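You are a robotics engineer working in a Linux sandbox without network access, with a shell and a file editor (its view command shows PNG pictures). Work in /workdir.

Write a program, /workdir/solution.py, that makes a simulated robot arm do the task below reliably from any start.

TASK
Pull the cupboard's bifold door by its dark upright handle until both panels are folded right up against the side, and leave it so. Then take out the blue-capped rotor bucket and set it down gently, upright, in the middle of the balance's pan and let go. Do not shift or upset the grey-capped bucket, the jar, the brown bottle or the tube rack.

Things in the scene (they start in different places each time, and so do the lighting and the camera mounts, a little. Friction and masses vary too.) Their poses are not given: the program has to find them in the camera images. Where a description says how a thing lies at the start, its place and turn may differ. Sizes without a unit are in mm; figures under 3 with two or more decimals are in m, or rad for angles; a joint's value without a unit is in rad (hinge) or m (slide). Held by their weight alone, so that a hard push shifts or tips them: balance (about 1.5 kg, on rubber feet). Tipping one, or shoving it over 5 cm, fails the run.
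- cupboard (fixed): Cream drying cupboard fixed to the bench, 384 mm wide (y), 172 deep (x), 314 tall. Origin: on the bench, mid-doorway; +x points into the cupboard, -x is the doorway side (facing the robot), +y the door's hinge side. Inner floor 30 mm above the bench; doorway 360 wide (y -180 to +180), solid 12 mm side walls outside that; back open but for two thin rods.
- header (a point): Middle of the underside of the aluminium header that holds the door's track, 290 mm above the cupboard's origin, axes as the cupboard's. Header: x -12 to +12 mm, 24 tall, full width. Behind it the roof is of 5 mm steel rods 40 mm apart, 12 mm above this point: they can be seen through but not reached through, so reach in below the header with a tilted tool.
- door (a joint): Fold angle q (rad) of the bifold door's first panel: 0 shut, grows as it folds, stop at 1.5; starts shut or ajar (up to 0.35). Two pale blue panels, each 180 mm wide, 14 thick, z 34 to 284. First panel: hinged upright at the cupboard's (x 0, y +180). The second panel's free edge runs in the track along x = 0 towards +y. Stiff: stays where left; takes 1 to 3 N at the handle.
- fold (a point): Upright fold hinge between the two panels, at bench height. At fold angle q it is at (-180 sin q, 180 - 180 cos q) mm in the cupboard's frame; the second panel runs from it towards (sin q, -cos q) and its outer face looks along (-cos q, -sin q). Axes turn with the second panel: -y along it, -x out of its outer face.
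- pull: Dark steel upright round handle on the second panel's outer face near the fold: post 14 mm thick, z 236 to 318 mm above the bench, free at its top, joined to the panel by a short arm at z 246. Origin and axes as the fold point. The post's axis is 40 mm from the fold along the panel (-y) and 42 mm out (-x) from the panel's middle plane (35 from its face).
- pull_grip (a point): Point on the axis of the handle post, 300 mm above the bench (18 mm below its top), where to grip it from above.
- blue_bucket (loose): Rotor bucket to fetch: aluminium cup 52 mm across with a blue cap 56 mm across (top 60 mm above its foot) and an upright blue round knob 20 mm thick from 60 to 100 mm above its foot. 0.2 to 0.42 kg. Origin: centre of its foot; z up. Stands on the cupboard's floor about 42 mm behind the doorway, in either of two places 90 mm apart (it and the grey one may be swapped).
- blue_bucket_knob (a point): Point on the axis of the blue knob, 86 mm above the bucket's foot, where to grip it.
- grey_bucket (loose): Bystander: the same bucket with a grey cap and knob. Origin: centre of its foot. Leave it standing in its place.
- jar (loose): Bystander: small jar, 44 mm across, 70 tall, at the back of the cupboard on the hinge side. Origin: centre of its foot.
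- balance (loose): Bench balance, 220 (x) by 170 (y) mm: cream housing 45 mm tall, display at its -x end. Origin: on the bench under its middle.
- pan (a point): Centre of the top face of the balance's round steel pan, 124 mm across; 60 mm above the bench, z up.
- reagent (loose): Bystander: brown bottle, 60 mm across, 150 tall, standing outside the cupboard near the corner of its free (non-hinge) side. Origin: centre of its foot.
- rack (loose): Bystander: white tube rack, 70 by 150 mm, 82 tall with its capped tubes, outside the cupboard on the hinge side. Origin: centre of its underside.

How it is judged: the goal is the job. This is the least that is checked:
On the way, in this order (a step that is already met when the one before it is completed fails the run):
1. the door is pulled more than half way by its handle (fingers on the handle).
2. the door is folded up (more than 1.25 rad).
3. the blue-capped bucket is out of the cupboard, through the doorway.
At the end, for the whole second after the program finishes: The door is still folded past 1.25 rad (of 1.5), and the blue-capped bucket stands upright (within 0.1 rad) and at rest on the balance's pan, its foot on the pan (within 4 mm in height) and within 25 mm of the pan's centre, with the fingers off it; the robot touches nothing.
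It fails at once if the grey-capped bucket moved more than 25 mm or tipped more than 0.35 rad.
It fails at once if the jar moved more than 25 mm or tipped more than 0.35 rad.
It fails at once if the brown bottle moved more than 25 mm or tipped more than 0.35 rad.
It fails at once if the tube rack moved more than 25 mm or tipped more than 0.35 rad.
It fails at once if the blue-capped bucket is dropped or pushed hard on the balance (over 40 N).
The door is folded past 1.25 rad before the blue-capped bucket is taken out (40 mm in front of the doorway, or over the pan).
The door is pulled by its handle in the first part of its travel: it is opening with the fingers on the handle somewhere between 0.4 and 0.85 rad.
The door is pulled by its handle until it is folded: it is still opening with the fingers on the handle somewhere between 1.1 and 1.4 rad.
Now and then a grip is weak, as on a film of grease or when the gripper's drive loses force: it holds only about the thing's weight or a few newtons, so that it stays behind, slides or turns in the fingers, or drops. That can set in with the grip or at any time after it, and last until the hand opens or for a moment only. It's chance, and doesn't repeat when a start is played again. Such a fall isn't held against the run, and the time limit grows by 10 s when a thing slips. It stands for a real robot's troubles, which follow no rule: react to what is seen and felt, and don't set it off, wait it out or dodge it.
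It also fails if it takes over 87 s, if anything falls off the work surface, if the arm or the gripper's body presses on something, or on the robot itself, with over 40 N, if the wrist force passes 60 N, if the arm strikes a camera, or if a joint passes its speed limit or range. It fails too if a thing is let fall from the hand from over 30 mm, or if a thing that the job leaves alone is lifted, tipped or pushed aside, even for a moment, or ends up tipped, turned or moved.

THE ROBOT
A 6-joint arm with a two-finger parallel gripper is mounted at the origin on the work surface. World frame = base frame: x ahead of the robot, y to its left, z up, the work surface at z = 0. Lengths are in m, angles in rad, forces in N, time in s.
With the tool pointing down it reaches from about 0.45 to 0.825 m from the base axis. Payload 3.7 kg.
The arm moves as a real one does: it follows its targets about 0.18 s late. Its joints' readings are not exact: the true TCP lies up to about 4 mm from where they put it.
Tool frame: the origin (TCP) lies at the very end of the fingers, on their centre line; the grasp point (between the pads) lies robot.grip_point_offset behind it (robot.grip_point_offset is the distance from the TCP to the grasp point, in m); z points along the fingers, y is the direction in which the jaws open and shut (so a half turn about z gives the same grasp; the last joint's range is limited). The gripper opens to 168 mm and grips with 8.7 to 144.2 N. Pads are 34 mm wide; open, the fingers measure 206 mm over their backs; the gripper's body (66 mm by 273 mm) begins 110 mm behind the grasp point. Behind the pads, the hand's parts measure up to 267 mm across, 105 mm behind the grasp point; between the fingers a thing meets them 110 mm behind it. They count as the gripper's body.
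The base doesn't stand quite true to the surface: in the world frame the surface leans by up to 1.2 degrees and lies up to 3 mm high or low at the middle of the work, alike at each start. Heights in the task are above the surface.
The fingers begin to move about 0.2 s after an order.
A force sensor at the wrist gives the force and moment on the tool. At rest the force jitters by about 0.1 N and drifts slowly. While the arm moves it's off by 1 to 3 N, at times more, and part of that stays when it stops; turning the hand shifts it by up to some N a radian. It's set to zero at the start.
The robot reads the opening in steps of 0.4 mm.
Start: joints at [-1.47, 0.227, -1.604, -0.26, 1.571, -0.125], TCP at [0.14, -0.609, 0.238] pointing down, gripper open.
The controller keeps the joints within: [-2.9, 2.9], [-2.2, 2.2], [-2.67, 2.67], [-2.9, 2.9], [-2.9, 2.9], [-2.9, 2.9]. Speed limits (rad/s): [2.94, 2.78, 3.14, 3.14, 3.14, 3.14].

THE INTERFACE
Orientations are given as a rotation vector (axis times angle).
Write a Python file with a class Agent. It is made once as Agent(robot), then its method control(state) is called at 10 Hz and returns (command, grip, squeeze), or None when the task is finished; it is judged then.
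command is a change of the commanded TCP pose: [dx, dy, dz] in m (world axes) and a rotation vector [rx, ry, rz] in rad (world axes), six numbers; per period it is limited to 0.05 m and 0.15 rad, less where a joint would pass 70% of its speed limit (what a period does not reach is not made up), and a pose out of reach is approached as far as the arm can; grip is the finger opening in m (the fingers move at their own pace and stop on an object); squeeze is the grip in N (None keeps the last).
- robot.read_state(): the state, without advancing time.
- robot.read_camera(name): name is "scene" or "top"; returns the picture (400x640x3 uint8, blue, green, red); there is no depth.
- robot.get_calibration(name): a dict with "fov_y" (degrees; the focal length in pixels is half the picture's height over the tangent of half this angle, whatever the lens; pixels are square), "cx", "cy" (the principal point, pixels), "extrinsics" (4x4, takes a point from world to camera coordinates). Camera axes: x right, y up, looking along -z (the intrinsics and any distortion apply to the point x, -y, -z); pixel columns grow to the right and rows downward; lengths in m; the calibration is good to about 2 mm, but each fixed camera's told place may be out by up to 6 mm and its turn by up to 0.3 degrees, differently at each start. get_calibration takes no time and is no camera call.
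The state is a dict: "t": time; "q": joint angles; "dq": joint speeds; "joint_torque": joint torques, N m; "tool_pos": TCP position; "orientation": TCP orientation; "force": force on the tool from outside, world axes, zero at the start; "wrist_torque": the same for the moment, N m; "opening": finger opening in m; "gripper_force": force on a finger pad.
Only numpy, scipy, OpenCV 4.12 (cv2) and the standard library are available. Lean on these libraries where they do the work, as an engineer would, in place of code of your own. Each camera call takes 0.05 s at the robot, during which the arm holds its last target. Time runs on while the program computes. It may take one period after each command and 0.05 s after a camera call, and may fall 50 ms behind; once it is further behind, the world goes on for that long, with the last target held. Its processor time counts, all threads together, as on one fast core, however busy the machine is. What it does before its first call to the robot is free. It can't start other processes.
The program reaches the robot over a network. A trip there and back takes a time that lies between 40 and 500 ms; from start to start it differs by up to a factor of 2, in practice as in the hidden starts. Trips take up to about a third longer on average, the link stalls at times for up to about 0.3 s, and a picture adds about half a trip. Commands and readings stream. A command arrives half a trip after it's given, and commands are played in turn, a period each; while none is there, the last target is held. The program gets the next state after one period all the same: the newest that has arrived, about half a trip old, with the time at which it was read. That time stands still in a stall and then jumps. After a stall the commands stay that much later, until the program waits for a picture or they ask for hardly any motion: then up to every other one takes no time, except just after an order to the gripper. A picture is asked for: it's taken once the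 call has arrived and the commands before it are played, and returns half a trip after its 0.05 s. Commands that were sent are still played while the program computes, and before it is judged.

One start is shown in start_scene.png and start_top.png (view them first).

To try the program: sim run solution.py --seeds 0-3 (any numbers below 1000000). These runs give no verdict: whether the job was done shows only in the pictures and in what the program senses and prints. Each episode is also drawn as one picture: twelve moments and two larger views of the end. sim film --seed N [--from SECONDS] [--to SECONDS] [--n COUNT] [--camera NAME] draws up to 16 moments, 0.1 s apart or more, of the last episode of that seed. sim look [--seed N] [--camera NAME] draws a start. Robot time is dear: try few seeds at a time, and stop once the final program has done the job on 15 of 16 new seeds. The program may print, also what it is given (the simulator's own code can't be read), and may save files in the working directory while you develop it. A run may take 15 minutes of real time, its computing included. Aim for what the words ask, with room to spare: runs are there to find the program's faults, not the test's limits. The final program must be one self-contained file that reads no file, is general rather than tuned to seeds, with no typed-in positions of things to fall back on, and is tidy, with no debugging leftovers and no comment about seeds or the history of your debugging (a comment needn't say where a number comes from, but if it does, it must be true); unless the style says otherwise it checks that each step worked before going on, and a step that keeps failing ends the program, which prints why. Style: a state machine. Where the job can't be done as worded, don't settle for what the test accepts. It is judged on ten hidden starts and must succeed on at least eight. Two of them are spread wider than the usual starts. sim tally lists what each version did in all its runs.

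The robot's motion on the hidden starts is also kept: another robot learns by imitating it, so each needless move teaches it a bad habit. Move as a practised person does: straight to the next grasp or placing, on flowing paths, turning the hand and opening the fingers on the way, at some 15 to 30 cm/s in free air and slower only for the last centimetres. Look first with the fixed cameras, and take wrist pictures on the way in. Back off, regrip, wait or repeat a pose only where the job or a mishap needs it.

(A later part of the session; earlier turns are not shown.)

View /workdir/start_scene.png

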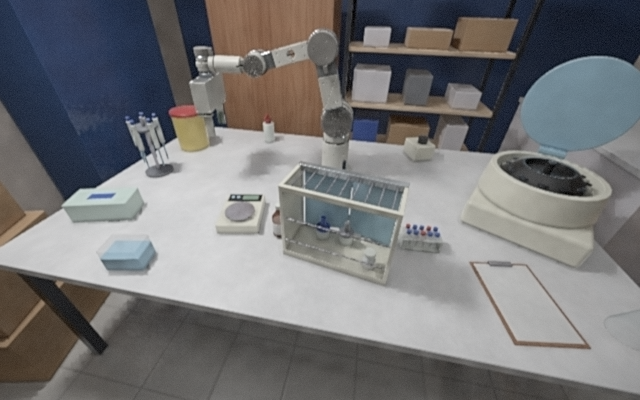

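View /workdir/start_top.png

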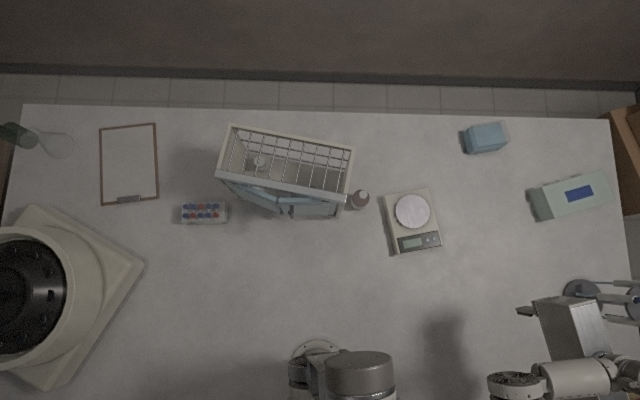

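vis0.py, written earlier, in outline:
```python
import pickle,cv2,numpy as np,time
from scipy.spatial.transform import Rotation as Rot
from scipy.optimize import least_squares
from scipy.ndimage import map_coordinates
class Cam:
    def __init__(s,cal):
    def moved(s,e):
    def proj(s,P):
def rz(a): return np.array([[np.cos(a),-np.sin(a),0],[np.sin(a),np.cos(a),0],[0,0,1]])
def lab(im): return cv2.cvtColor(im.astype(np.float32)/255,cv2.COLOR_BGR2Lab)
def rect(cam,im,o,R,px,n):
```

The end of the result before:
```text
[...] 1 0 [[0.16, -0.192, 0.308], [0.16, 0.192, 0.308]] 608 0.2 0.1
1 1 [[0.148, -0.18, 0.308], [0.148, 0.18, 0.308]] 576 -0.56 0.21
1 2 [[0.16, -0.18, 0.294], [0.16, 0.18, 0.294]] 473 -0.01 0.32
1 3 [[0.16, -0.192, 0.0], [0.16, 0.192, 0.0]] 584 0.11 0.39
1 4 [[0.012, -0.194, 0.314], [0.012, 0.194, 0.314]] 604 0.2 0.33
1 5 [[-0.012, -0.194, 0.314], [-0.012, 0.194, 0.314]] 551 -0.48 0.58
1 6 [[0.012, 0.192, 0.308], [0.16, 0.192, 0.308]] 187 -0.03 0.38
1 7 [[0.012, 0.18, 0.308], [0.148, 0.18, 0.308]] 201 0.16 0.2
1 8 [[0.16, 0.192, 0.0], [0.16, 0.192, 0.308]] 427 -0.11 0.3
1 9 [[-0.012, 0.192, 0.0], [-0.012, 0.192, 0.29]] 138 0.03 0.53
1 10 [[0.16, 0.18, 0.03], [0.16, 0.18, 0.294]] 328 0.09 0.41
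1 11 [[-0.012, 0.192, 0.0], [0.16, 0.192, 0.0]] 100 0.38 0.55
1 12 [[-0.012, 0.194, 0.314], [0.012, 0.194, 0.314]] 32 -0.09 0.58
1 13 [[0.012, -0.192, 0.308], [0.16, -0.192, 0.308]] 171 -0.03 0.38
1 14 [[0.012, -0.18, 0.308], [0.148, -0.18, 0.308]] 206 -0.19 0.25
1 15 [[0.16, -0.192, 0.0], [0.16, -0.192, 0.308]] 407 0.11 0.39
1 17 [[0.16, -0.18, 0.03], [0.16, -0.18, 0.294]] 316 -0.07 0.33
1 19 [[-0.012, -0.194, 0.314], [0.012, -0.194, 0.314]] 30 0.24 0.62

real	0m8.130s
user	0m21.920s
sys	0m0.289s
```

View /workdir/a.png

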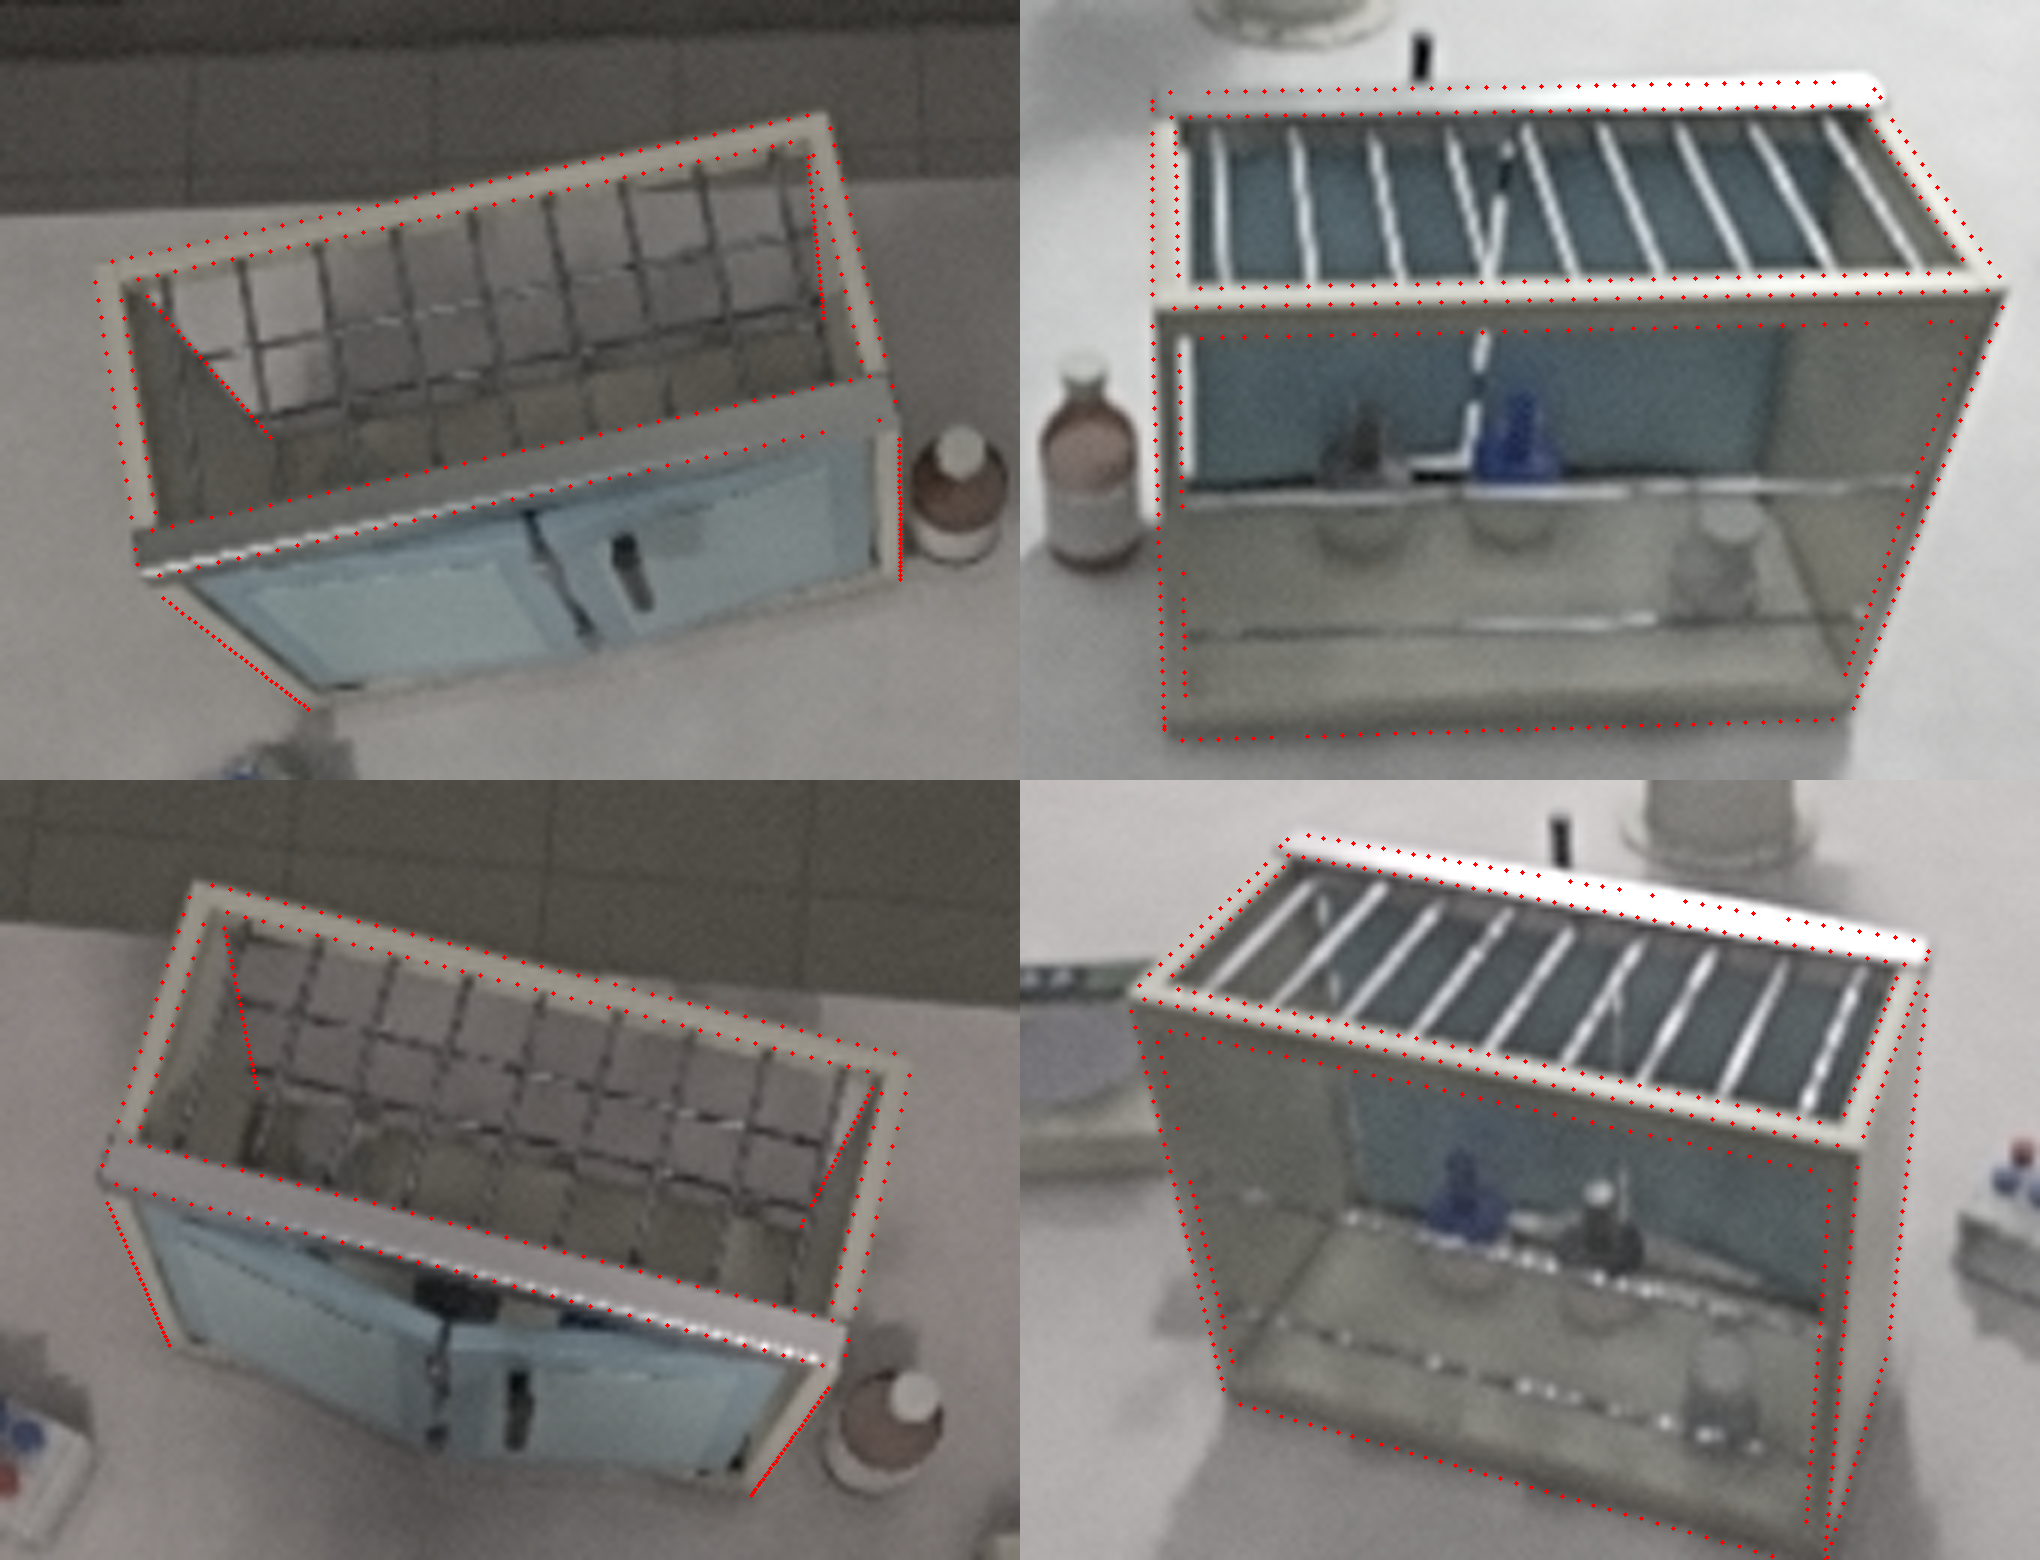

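```bash
cd /workdir; cat > probe2.py <<'EOF'
import numpy as np, cv2, pickle
from scipy.spatial.transform import Rotation as Rot
def ori(yaw,tilt,roll=0): return Rot.from_euler('z',yaw)*Rot.from_euler('y',-tilt)*Rot.from_matrix([[1,0,0],[0,-1,0],[0,0,-1]])*Rot.from_euler('z',roll)
class Agent:
    def __init__(s, robot):
        s.r=robot; s.log=[]; s.pics=[]; s.g=s.run()
        st=robot.read_state(); s.p=st['tool_pos'].copy(); s.R=Rot.from_rotvec(st['orientation']); s.grip=.168
        print(s.R.as_matrix())
    def go(s,p,R,T):
        p0,R0=s.p.copy(),s.R; n=int(T*10); w=(R*R0.inv()).as_rotvec()
        for i in range(1,n+1):
            u=i/n; u=u*u*(3-2*u); pn=p0+u*(np.array(p)-p0); Rn=Rot.from_rotvec(w*u)*R0
            c=np.r_[pn-s.p,(Rn*s.R.inv()).as_rotvec()]; s.p,s.R=pn,Rn
            yield c
    def pic(s):
        for _ in range(5): yield np.zeros(6)
        s.pics.append({n:s.r.read_camera(n) for n in ('scene','top')}|{'st':s.r.read_state()}|{n+'_cal':s.r.get_calibration(n) for n in ('scene','top')})
    def run(s):
        yield from s.go([.42,-.3,.35],ori(-.6,0),2.5)
        s.grip=.06
        yield from s.go([.42,.1,.38],ori(0,0),2.5)
        yield from s.pic()
        yield from s.go([.48,-.1,.25],ori(0.3,.5),2)
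        yield from s.go([.5,-.1,.14],ori(0,.85),2)
        yield from s.pic()
        s.grip=.02
        yield from s.go([.5,-.15,.18],ori(-.6,.7,.3),2)
        yield from s.pic()
    def control(s,st):
        c=next(s.g,None)
        s.log.append((st,s.p.copy(),s.R.as_rotvec(),s.grip))
        if c is None:
            pickle.dump((s.log,s.pics),open('data/kin.pkl','wb')); return None
        return c,s.grip,20
EOF
sim run probe2.py --seeds 1
```

```text
seed 1: ran (15.32 s)
  peaks (forces smoothed over 0.04 s; joint_speed as a share of its limit): {'wrist_N': 1.16, 'joint_speed': 0.49}
  printed:
    [[ 2.23882854e-01 -9.74616045e-01 -1.81289734e-04]
     [-9.74614324e-01 -2.23882802e-01  1.84685887e-03]
     [-1.84056594e-03 -2.36792464e-04 -9.99998278e-01]]
seed 1 drawn, picture: /workdir/pics/film_17_1.png
1 run
```

View /workdir/pics/film_17_1.png

```bash
cd /workdir; cat > kin.py <<'EOF'
import pickle,numpy as np,cv2
from scipy.spatial.transform import Rotation as Rot
from scipy.optimize import least_squares
np.set_printoptions(precision=4,suppress=True,linewidth=200)
log,pics=pickle.load(open('data/kin.pkl','rb'))
Q=np.array([l[0]['q'] for l in log]);P=np.array([l[0]['tool_pos'] for l in log]);O=Rot.from_rotvec([l[0]['orientation'] for l in log])
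for l in log[::4]: print(round(l[0]['t'],2),l[0]['q'],l[0]['tool_pos'],l[1],l[0]['force'].round(1),round(l[0]['opening'],4))
import itertools
best=[]
for ax in itertools.product('y',"y",'yx','xyz','xz'):
 for sg in itertools.product((1,-1),repeat=5):
  R=Rot.from_euler('z',Q[:,0])
  for i in range(5): R=R*Rot.from_euler(ax[i],sg[i]*Q[:,i+1])
  d=R.inv()*O; best.append(((d*d[0].inv()).magnitude().max(),ax,sg,d[0].as_matrix()))
best.sort(key=lambda b:b[0]); print(best[:3])
_,ax,sg,_=best[0]
R=Rot.from_euler('z',Q[:,0]); A=[np.tile([[0],[0],[1.]],(len(Q),1,1)),R.as_matrix()[:,:,:2]]
for i in range(5): R=R*Rot.from_euler(ax[i],sg[i]*Q[:,i+1]); A.append(R.as_matrix())
A=np.concatenate(A,2).reshape(-1,18); x=np.linalg.lstsq(A,P.ravel(),rcond=1e-6)[0]; print(x.reshape(-1,3),np.abs(A@x-P.ravel()).max())
cv2.imwrite('a.png',np.vstack([np.hstack([cv2.resize(p['scene'][40:300,200:500],None,fx=2.5,fy=2.5,interpolation=cv2.INTER_CUBIC),cv2.resize(p['top'][100:360,170:470],None,fx=2.5,fy=2.5,interpolation=cv2.INTER_CUBIC)]) for p in pics]))
EOF
python3 kin.py
```

View /workdir/a.png

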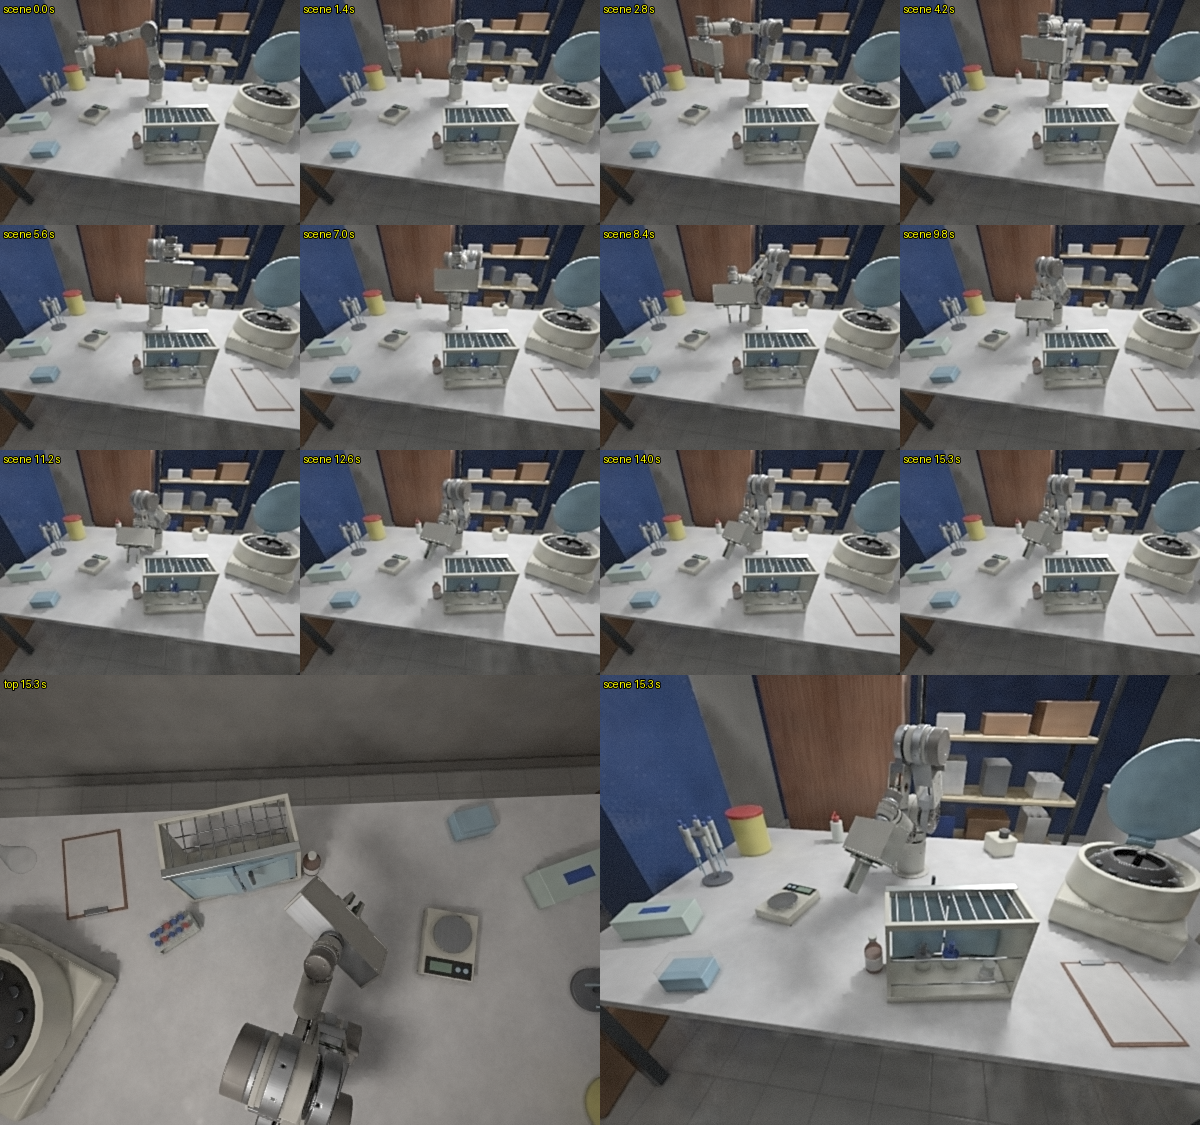

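```text
0.0 [-1.4701  0.2272 -1.605  -0.2595  1.5708 -0.1251] [ 0.1399 -0.6087  0.2376] [ 0.1412 -0.6072  0.2381] [0. 0. 0.] 0.1679
0.33 [-1.467   0.222  -1.609  -0.259   1.5708 -0.1269] [ 0.1416 -0.6068  0.2385] [ 0.169  -0.5766  0.2493] [-0.7 -0.8  0.3] 0.1679
0.72 [-1.4168  0.1501 -1.6592 -0.2388  1.5708 -0.1476] [ 0.1686 -0.5778  0.2502] [ 0.2227 -0.5174  0.2708] [-0.6 -0.4 -2.2] 0.1679
1.14 [-1.3013  0.0217 -1.7292 -0.1817  1.5708 -0.1782] [ 0.2239 -0.5175  0.2727] [ 0.2883 -0.4451  0.2972] [-1.4  0.3 -1.4] 0.1679
1.54 [-1.1425 -0.0894 -1.7554 -0.0982  1.5708 -0.1931] [ 0.2892 -0.4456  0.2992] [ 0.3523 -0.3746  0.3228] [0.4 0.7 1. ] 0.1679
1.94 [-0.972  -0.1434 -1.7286 -0.016   1.5708 -0.1904] [ 0.3511 -0.3761  0.323 ] [ 0.4008 -0.3212  0.3423] [ 2.7  2.7 -0.5] 0.1679
2.34 [-0.8316 -0.1481 -1.6719  0.0435  1.5708 -0.1793] [ 0.3994 -0.3223  0.3432] [ 0.42 -0.3   0.35] [1.1 2.6 0.6] 0.1679
2.74 [-0.775  -0.1364 -1.6391  0.067   1.5708 -0.1732] [ 0.4189 -0.3011  0.3501] [ 0.42   -0.2726  0.3521] [0.6 0.8 0.6] 0.1679
3.13 [-0.7341 -0.1806 -1.6676  0.0819  1.5708 -0.1731] [ 0.42   -0.2739  0.3531] [ 0.42   -0.2033  0.3572] [-0.   0.7  0.7] 0.1201
3.53 [-0.6229 -0.2803 -1.7276  0.1209  1.5708 -0.1648] [ 0.4205 -0.206   0.3585] [ 0.42   -0.112   0.3641] [-2.1  1.  -0.7] 0.0621
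3.93 [-0.4484 -0.3756 -1.7698  0.173   1.5708 -0.1256] [ 0.4206 -0.1158  0.3656] [ 0.42   -0.0182  0.3711] [-1.1  1.7 -2.9] 0.0598
4.34 [-0.2348 -0.4183 -1.7751  0.2122  1.5708 -0.0557] [ 0.4199 -0.0202  0.3715] [0.42   0.0584 0.3769] [1.  1.7 0.5] 0.0598
4.74 [-0.0516 -0.4073 -1.75    0.2251  1.5708  0.0116] [0.4193 0.0564 0.3778] [0.42   0.0981 0.3799] [1.7 2.6 0.2] 0.0598
5.14 [ 0.0425 -0.3816 -1.7253  0.2259  1.5708  0.0473] [0.4196 0.0959 0.3804] [0.42 0.1  0.38] [1.2 2.7 0.6] 0.0598
6.04 [ 0.0511 -0.3781 -1.7218  0.2253  1.5705  0.0512] [0.42   0.0995 0.3809] [0.4217 0.0944 0.3764] [0.3 2.  0.3] 0.0598
6.45 [ 0.0333 -0.3978 -1.7627  0.1862  1.5721  0.0207] [0.4227 0.0925 0.3759] [0.433  0.0568 0.3519] [ 1.2  2.9 -0.1] 0.0598
6.85 [-0.0732 -0.4935 -1.9583 -0.0041  1.5994 -0.1371] [0.4338 0.0554 0.3526] [0.45  0.    0.315] [ 0.3  3.4 -0.3] 0.0598
7.24 [-0.2535 -0.5781 -2.2096 -0.2842  1.685  -0.386 ] [0.4503 0.0008 0.3174] [ 0.467  -0.0568  0.2781] [-0.3  1.6 -0.7] 0.0598
7.65 [-0.4635 -0.5648 -2.4176 -0.5838  1.8278 -0.6548] [ 0.4673 -0.0573  0.2806] [ 0.4783 -0.0944  0.2536] [-0.8  0.9  0.7] 0.0598
8.04 [-0.5978 -0.4782 -2.5126 -0.7829  1.9384 -0.8232] [ 0.4773 -0.0944  0.2555] [ 0.4806 -0.1     0.2469] [-1.2  2.  -0.2] 0.0598
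8.44 [-0.6227 -0.4444 -2.5475 -0.8677  1.9685 -0.8485] [ 0.4812 -0.1001  0.2493] [ 0.4843 -0.1     0.2262] [-0.6  2.5  0.6] 0.0598
8.85 [-0.6341 -0.3301 -2.6569 -1.1609  1.9946 -0.7879] [ 0.4872 -0.1015  0.2308] [ 0.49  -0.1    0.195] [-1.2  2.2  0.4] 0.0598
9.24 [-0.6253  0.0191 -2.6714 -1.6201  2.0115 -0.6758] [ 0.5182 -0.113   0.2127] [ 0.4957 -0.1     0.1638] [0.4 2.3 1.6] 0.0598
9.64 [-0.6163  0.4975 -2.6678 -2.2066  2.0203 -0.5509] [ 0.5339 -0.1157  0.1792] [ 0.4994 -0.1     0.1431] [-0.9  1.7  0.1] 0.0598
10.04 [-0.6114  0.8212 -2.6216 -2.5664  2.0212 -0.4656] [ 0.5371 -0.1147  0.1569] [ 0.5  -0.1   0.14] [0.  1.9 0.9] 0.0598
10.44 [-0.6097  0.8752 -2.6056 -2.63    2.0191 -0.4467] [ 0.5387 -0.1154  0.1563] [ 0.5    -0.1004  0.1403] [-0.5  2.1  1.5] 0.0598
11.35 [-0.6064  0.8787 -2.6046 -2.6321  2.0098 -0.4309] [ 0.5382 -0.1163  0.1546] [ 0.5    -0.1078  0.1463] [-0.2  2.6  0.3] 0.0539
11.75 [-0.5694  0.8463 -2.6044 -2.6254  1.9233 -0.2889] [ 0.5384 -0.1235  0.1611] [ 0.5    -0.1213  0.157 ] [-0.6  2.   0.6] 0.0202
12.15 [-0.4981  0.7478 -2.604  -2.5396  1.7613 -0.04  ] [ 0.5385 -0.1365  0.1713] [ 0.5    -0.1359  0.1687] [-0.3  2.1  0.1] 0.0198
12.54 [-0.4259  0.5943 -2.5943 -2.3525  1.5949  0.2191] [ 0.5388 -0.1505  0.1833] [ 0.5    -0.147   0.1776] [-0.9  1.7  1.2] 0.0198
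12.94 [-0.3801  0.4565 -2.5732 -2.1517  1.4821  0.415 ] [ 0.539  -0.1613  0.193 ] [ 0.5  -0.15  0.18] [0.4 2.1 1.3] 0.0198
13.35 [-0.3686  0.4125 -2.5627 -2.0759  1.4487  0.4788] [ 0.5384 -0.1652  0.1946] [ 0.5  -0.15  0.18] [0.1 1.4 0.8] 0.0198
[(np.float64(0.6342174244861023), ('y', 'y', 'y', 'x', 'x'), (1, -1, 1, 1, 1), array([[-0.,  0.,  1.],
       [ 1.,  0.,  0.],
       [-0.,  1., -0.]])), (np.float64(0.6342179188766698), ('y', 'y', 'y', 'y', 'z'), (1, -1, 1, 1, 1), array([[-1., -0., -0.],
       [ 0., -1.,  0.],
       [-0.,  0.,  1.]])), (np.float64(0.6342179188766705), ('y', 'y', 'y', 'y', 'z'), (1, -1, 1, -1, -1), array([[ 1., -0., -0.],
       [-0., -1.,  0.],
       [-0., -0., -1.]]))]
[[ 0.3509  0.0187  0.0539]
 [ 0.0238  0.0539  0.3304]
 [ 0.0285  0.0539  0.3042]
 [ 0.1085  0.0539  0.496 ]
 [ 0.1085 -0.2927  0.0925]
 [ 0.1085 -0.0004  0.046 ]] 0.014592340240791257
```

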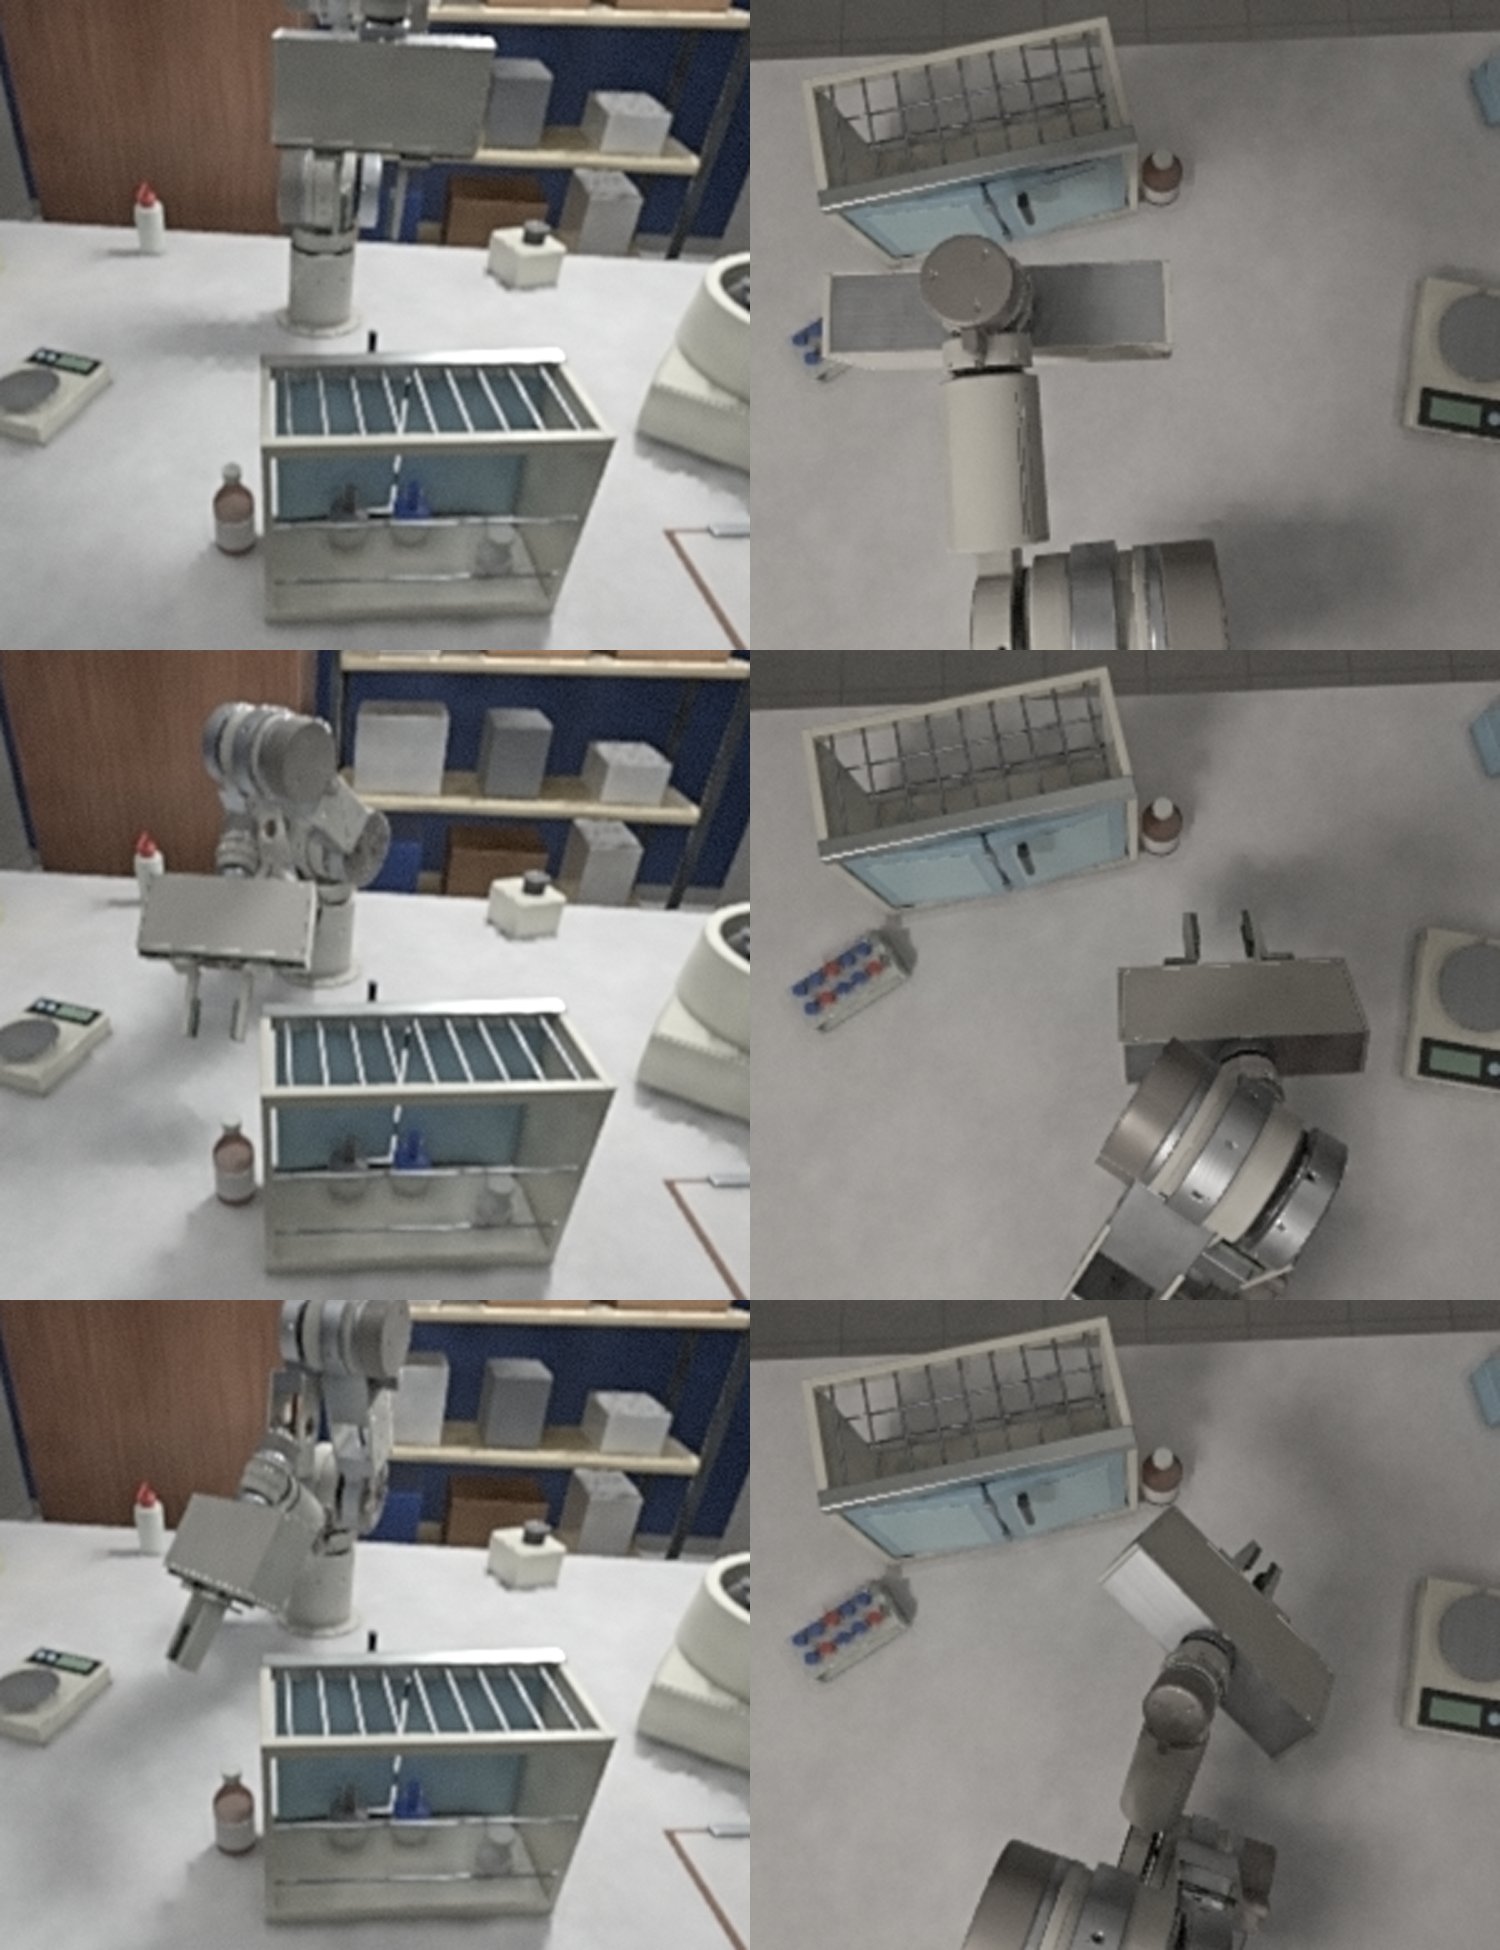

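```bash
cd /workdir; sed -i "s/'yx','xyz','xz'/'y','xz','xyz'/; /for l in log\[::4\]/d" kin.py; python3 kin.py
```

```text
[(np.float64(1.2161883888976235e-15), ('y', 'y', 'y', 'z', 'y'), (1, -1, 1, 1, -1), array([[-0., -1., -0.],
       [ 0.,  0., -1.],
       [ 1., -0.,  0.]])), (np.float64(0.6342174244861023), ('y', 'y', 'y', 'x', 'x'), (1, -1, 1, 1, 1), array([[-0.,  0.,  1.],
       [ 1.,  0.,  0.],
       [-0.,  1., -0.]])), (np.float64(0.6342179893789699), ('y', 'y', 'y', 'x', 'x'), (1, -1, 1, -1, 1), array([[-0.,  0.,  1.],
       [-1.,  0., -0.],
       [-0., -1.,  0.]]))]
[[ 0.3096 -0.      0.0195]
 [ 0.      0.0195  0.3346]
 [ 0.      0.0195  0.3257]
 [ 0.      0.0195  0.1151]
 [ 0.     -0.1567  0.1151]
 [-0.     -0.1567  0.    ]] 9.71445146547012e-16
```

```bash
cd /workdir; cat > t2.py <<'EOF'
from vis0 import *
g,tb,X=pickle.load(open('fit1.pkl','rb'))
SIG=np.array([.003]*3+[.002]*3)
def frame(p,tb):
    R=Rot.from_rotvec([tb[1],-tb[0],0]).as_matrix()@rz(p[2]); return R,np.array([p[0],p[1],tb[2]+tb[0]*(p[0]-.6)+tb[1]*p[1]])
log,pics=pickle.load(open('data/kin.pkl','rb'))
rows=[]
for p in pics:
    row=[]
    R=Rot.from_rotvec(p['st']['orientation']).as_matrix(); t=p['st']['tool_pos']; w=p['st']['opening']/2
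    for c,n in enumerate(('top','scene')):
        cam=Cam(p[n+'_cal']).moved(X[1,3+6*c:9+6*c]*SIG)
        o=(cam.proj(t-R[:,2]*.17)-[90,65]).astype(int); im=cv2.resize(p[n][o[1]:o[1]+130,o[0]:o[0]+180],None,fx=5,fy=5,interpolation=cv2.INTER_CUBIC)
        for lo,hi in (((-.033,-.1365,-.1215),(.033,.1365,-.245)),((-.017,w,0),(.017,w+.019,-.12)),((-.017,-w,0),(.017,-w-.019,-.12)),((0,0,-.245),(0,0,-.3134))):
            V=np.array([[(lo,hi)[(i>>a)&1][a] for a in range(3)] for i in range(8)]); u=((cam.proj(V@R.T+t)-o+.5)*5).astype(int)
            for i in range(8):
                for a in range(3): cv2.line(im,u[i].tolist(),u[i^(1<<a)].tolist(),(0,0,255),1)
        row.append(im)
    rows.append(np.hstack(row))
cv2.imwrite('a.png',np.vstack(rows))
T=[]
for k,d in enumerate(D):
    cam=Cam(d['scene_cal']).moved(X[k,9:]*SIG); R,o=frame(X[k],tb)
    im=rect(cam,d['scene'],o+R@[.042,0,.1],np.c_[R[:,1],-R[:,2]],.001,(400,160))
    for y in range(-150,151,50): cv2.line(im,(200+y,0),(200+y,10 if y else 20),(0,0,255))
    cv2.line(im,(0,50),(400,50),(0,255,0))
    T.append(im)
cv2.imwrite('b.png',np.vstack([np.hstack(T[i:i+4]) for i in range(0,16,4)]))
EOF
python3 t2.py
```

View /workdir/a.png

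View /workdir/b.png

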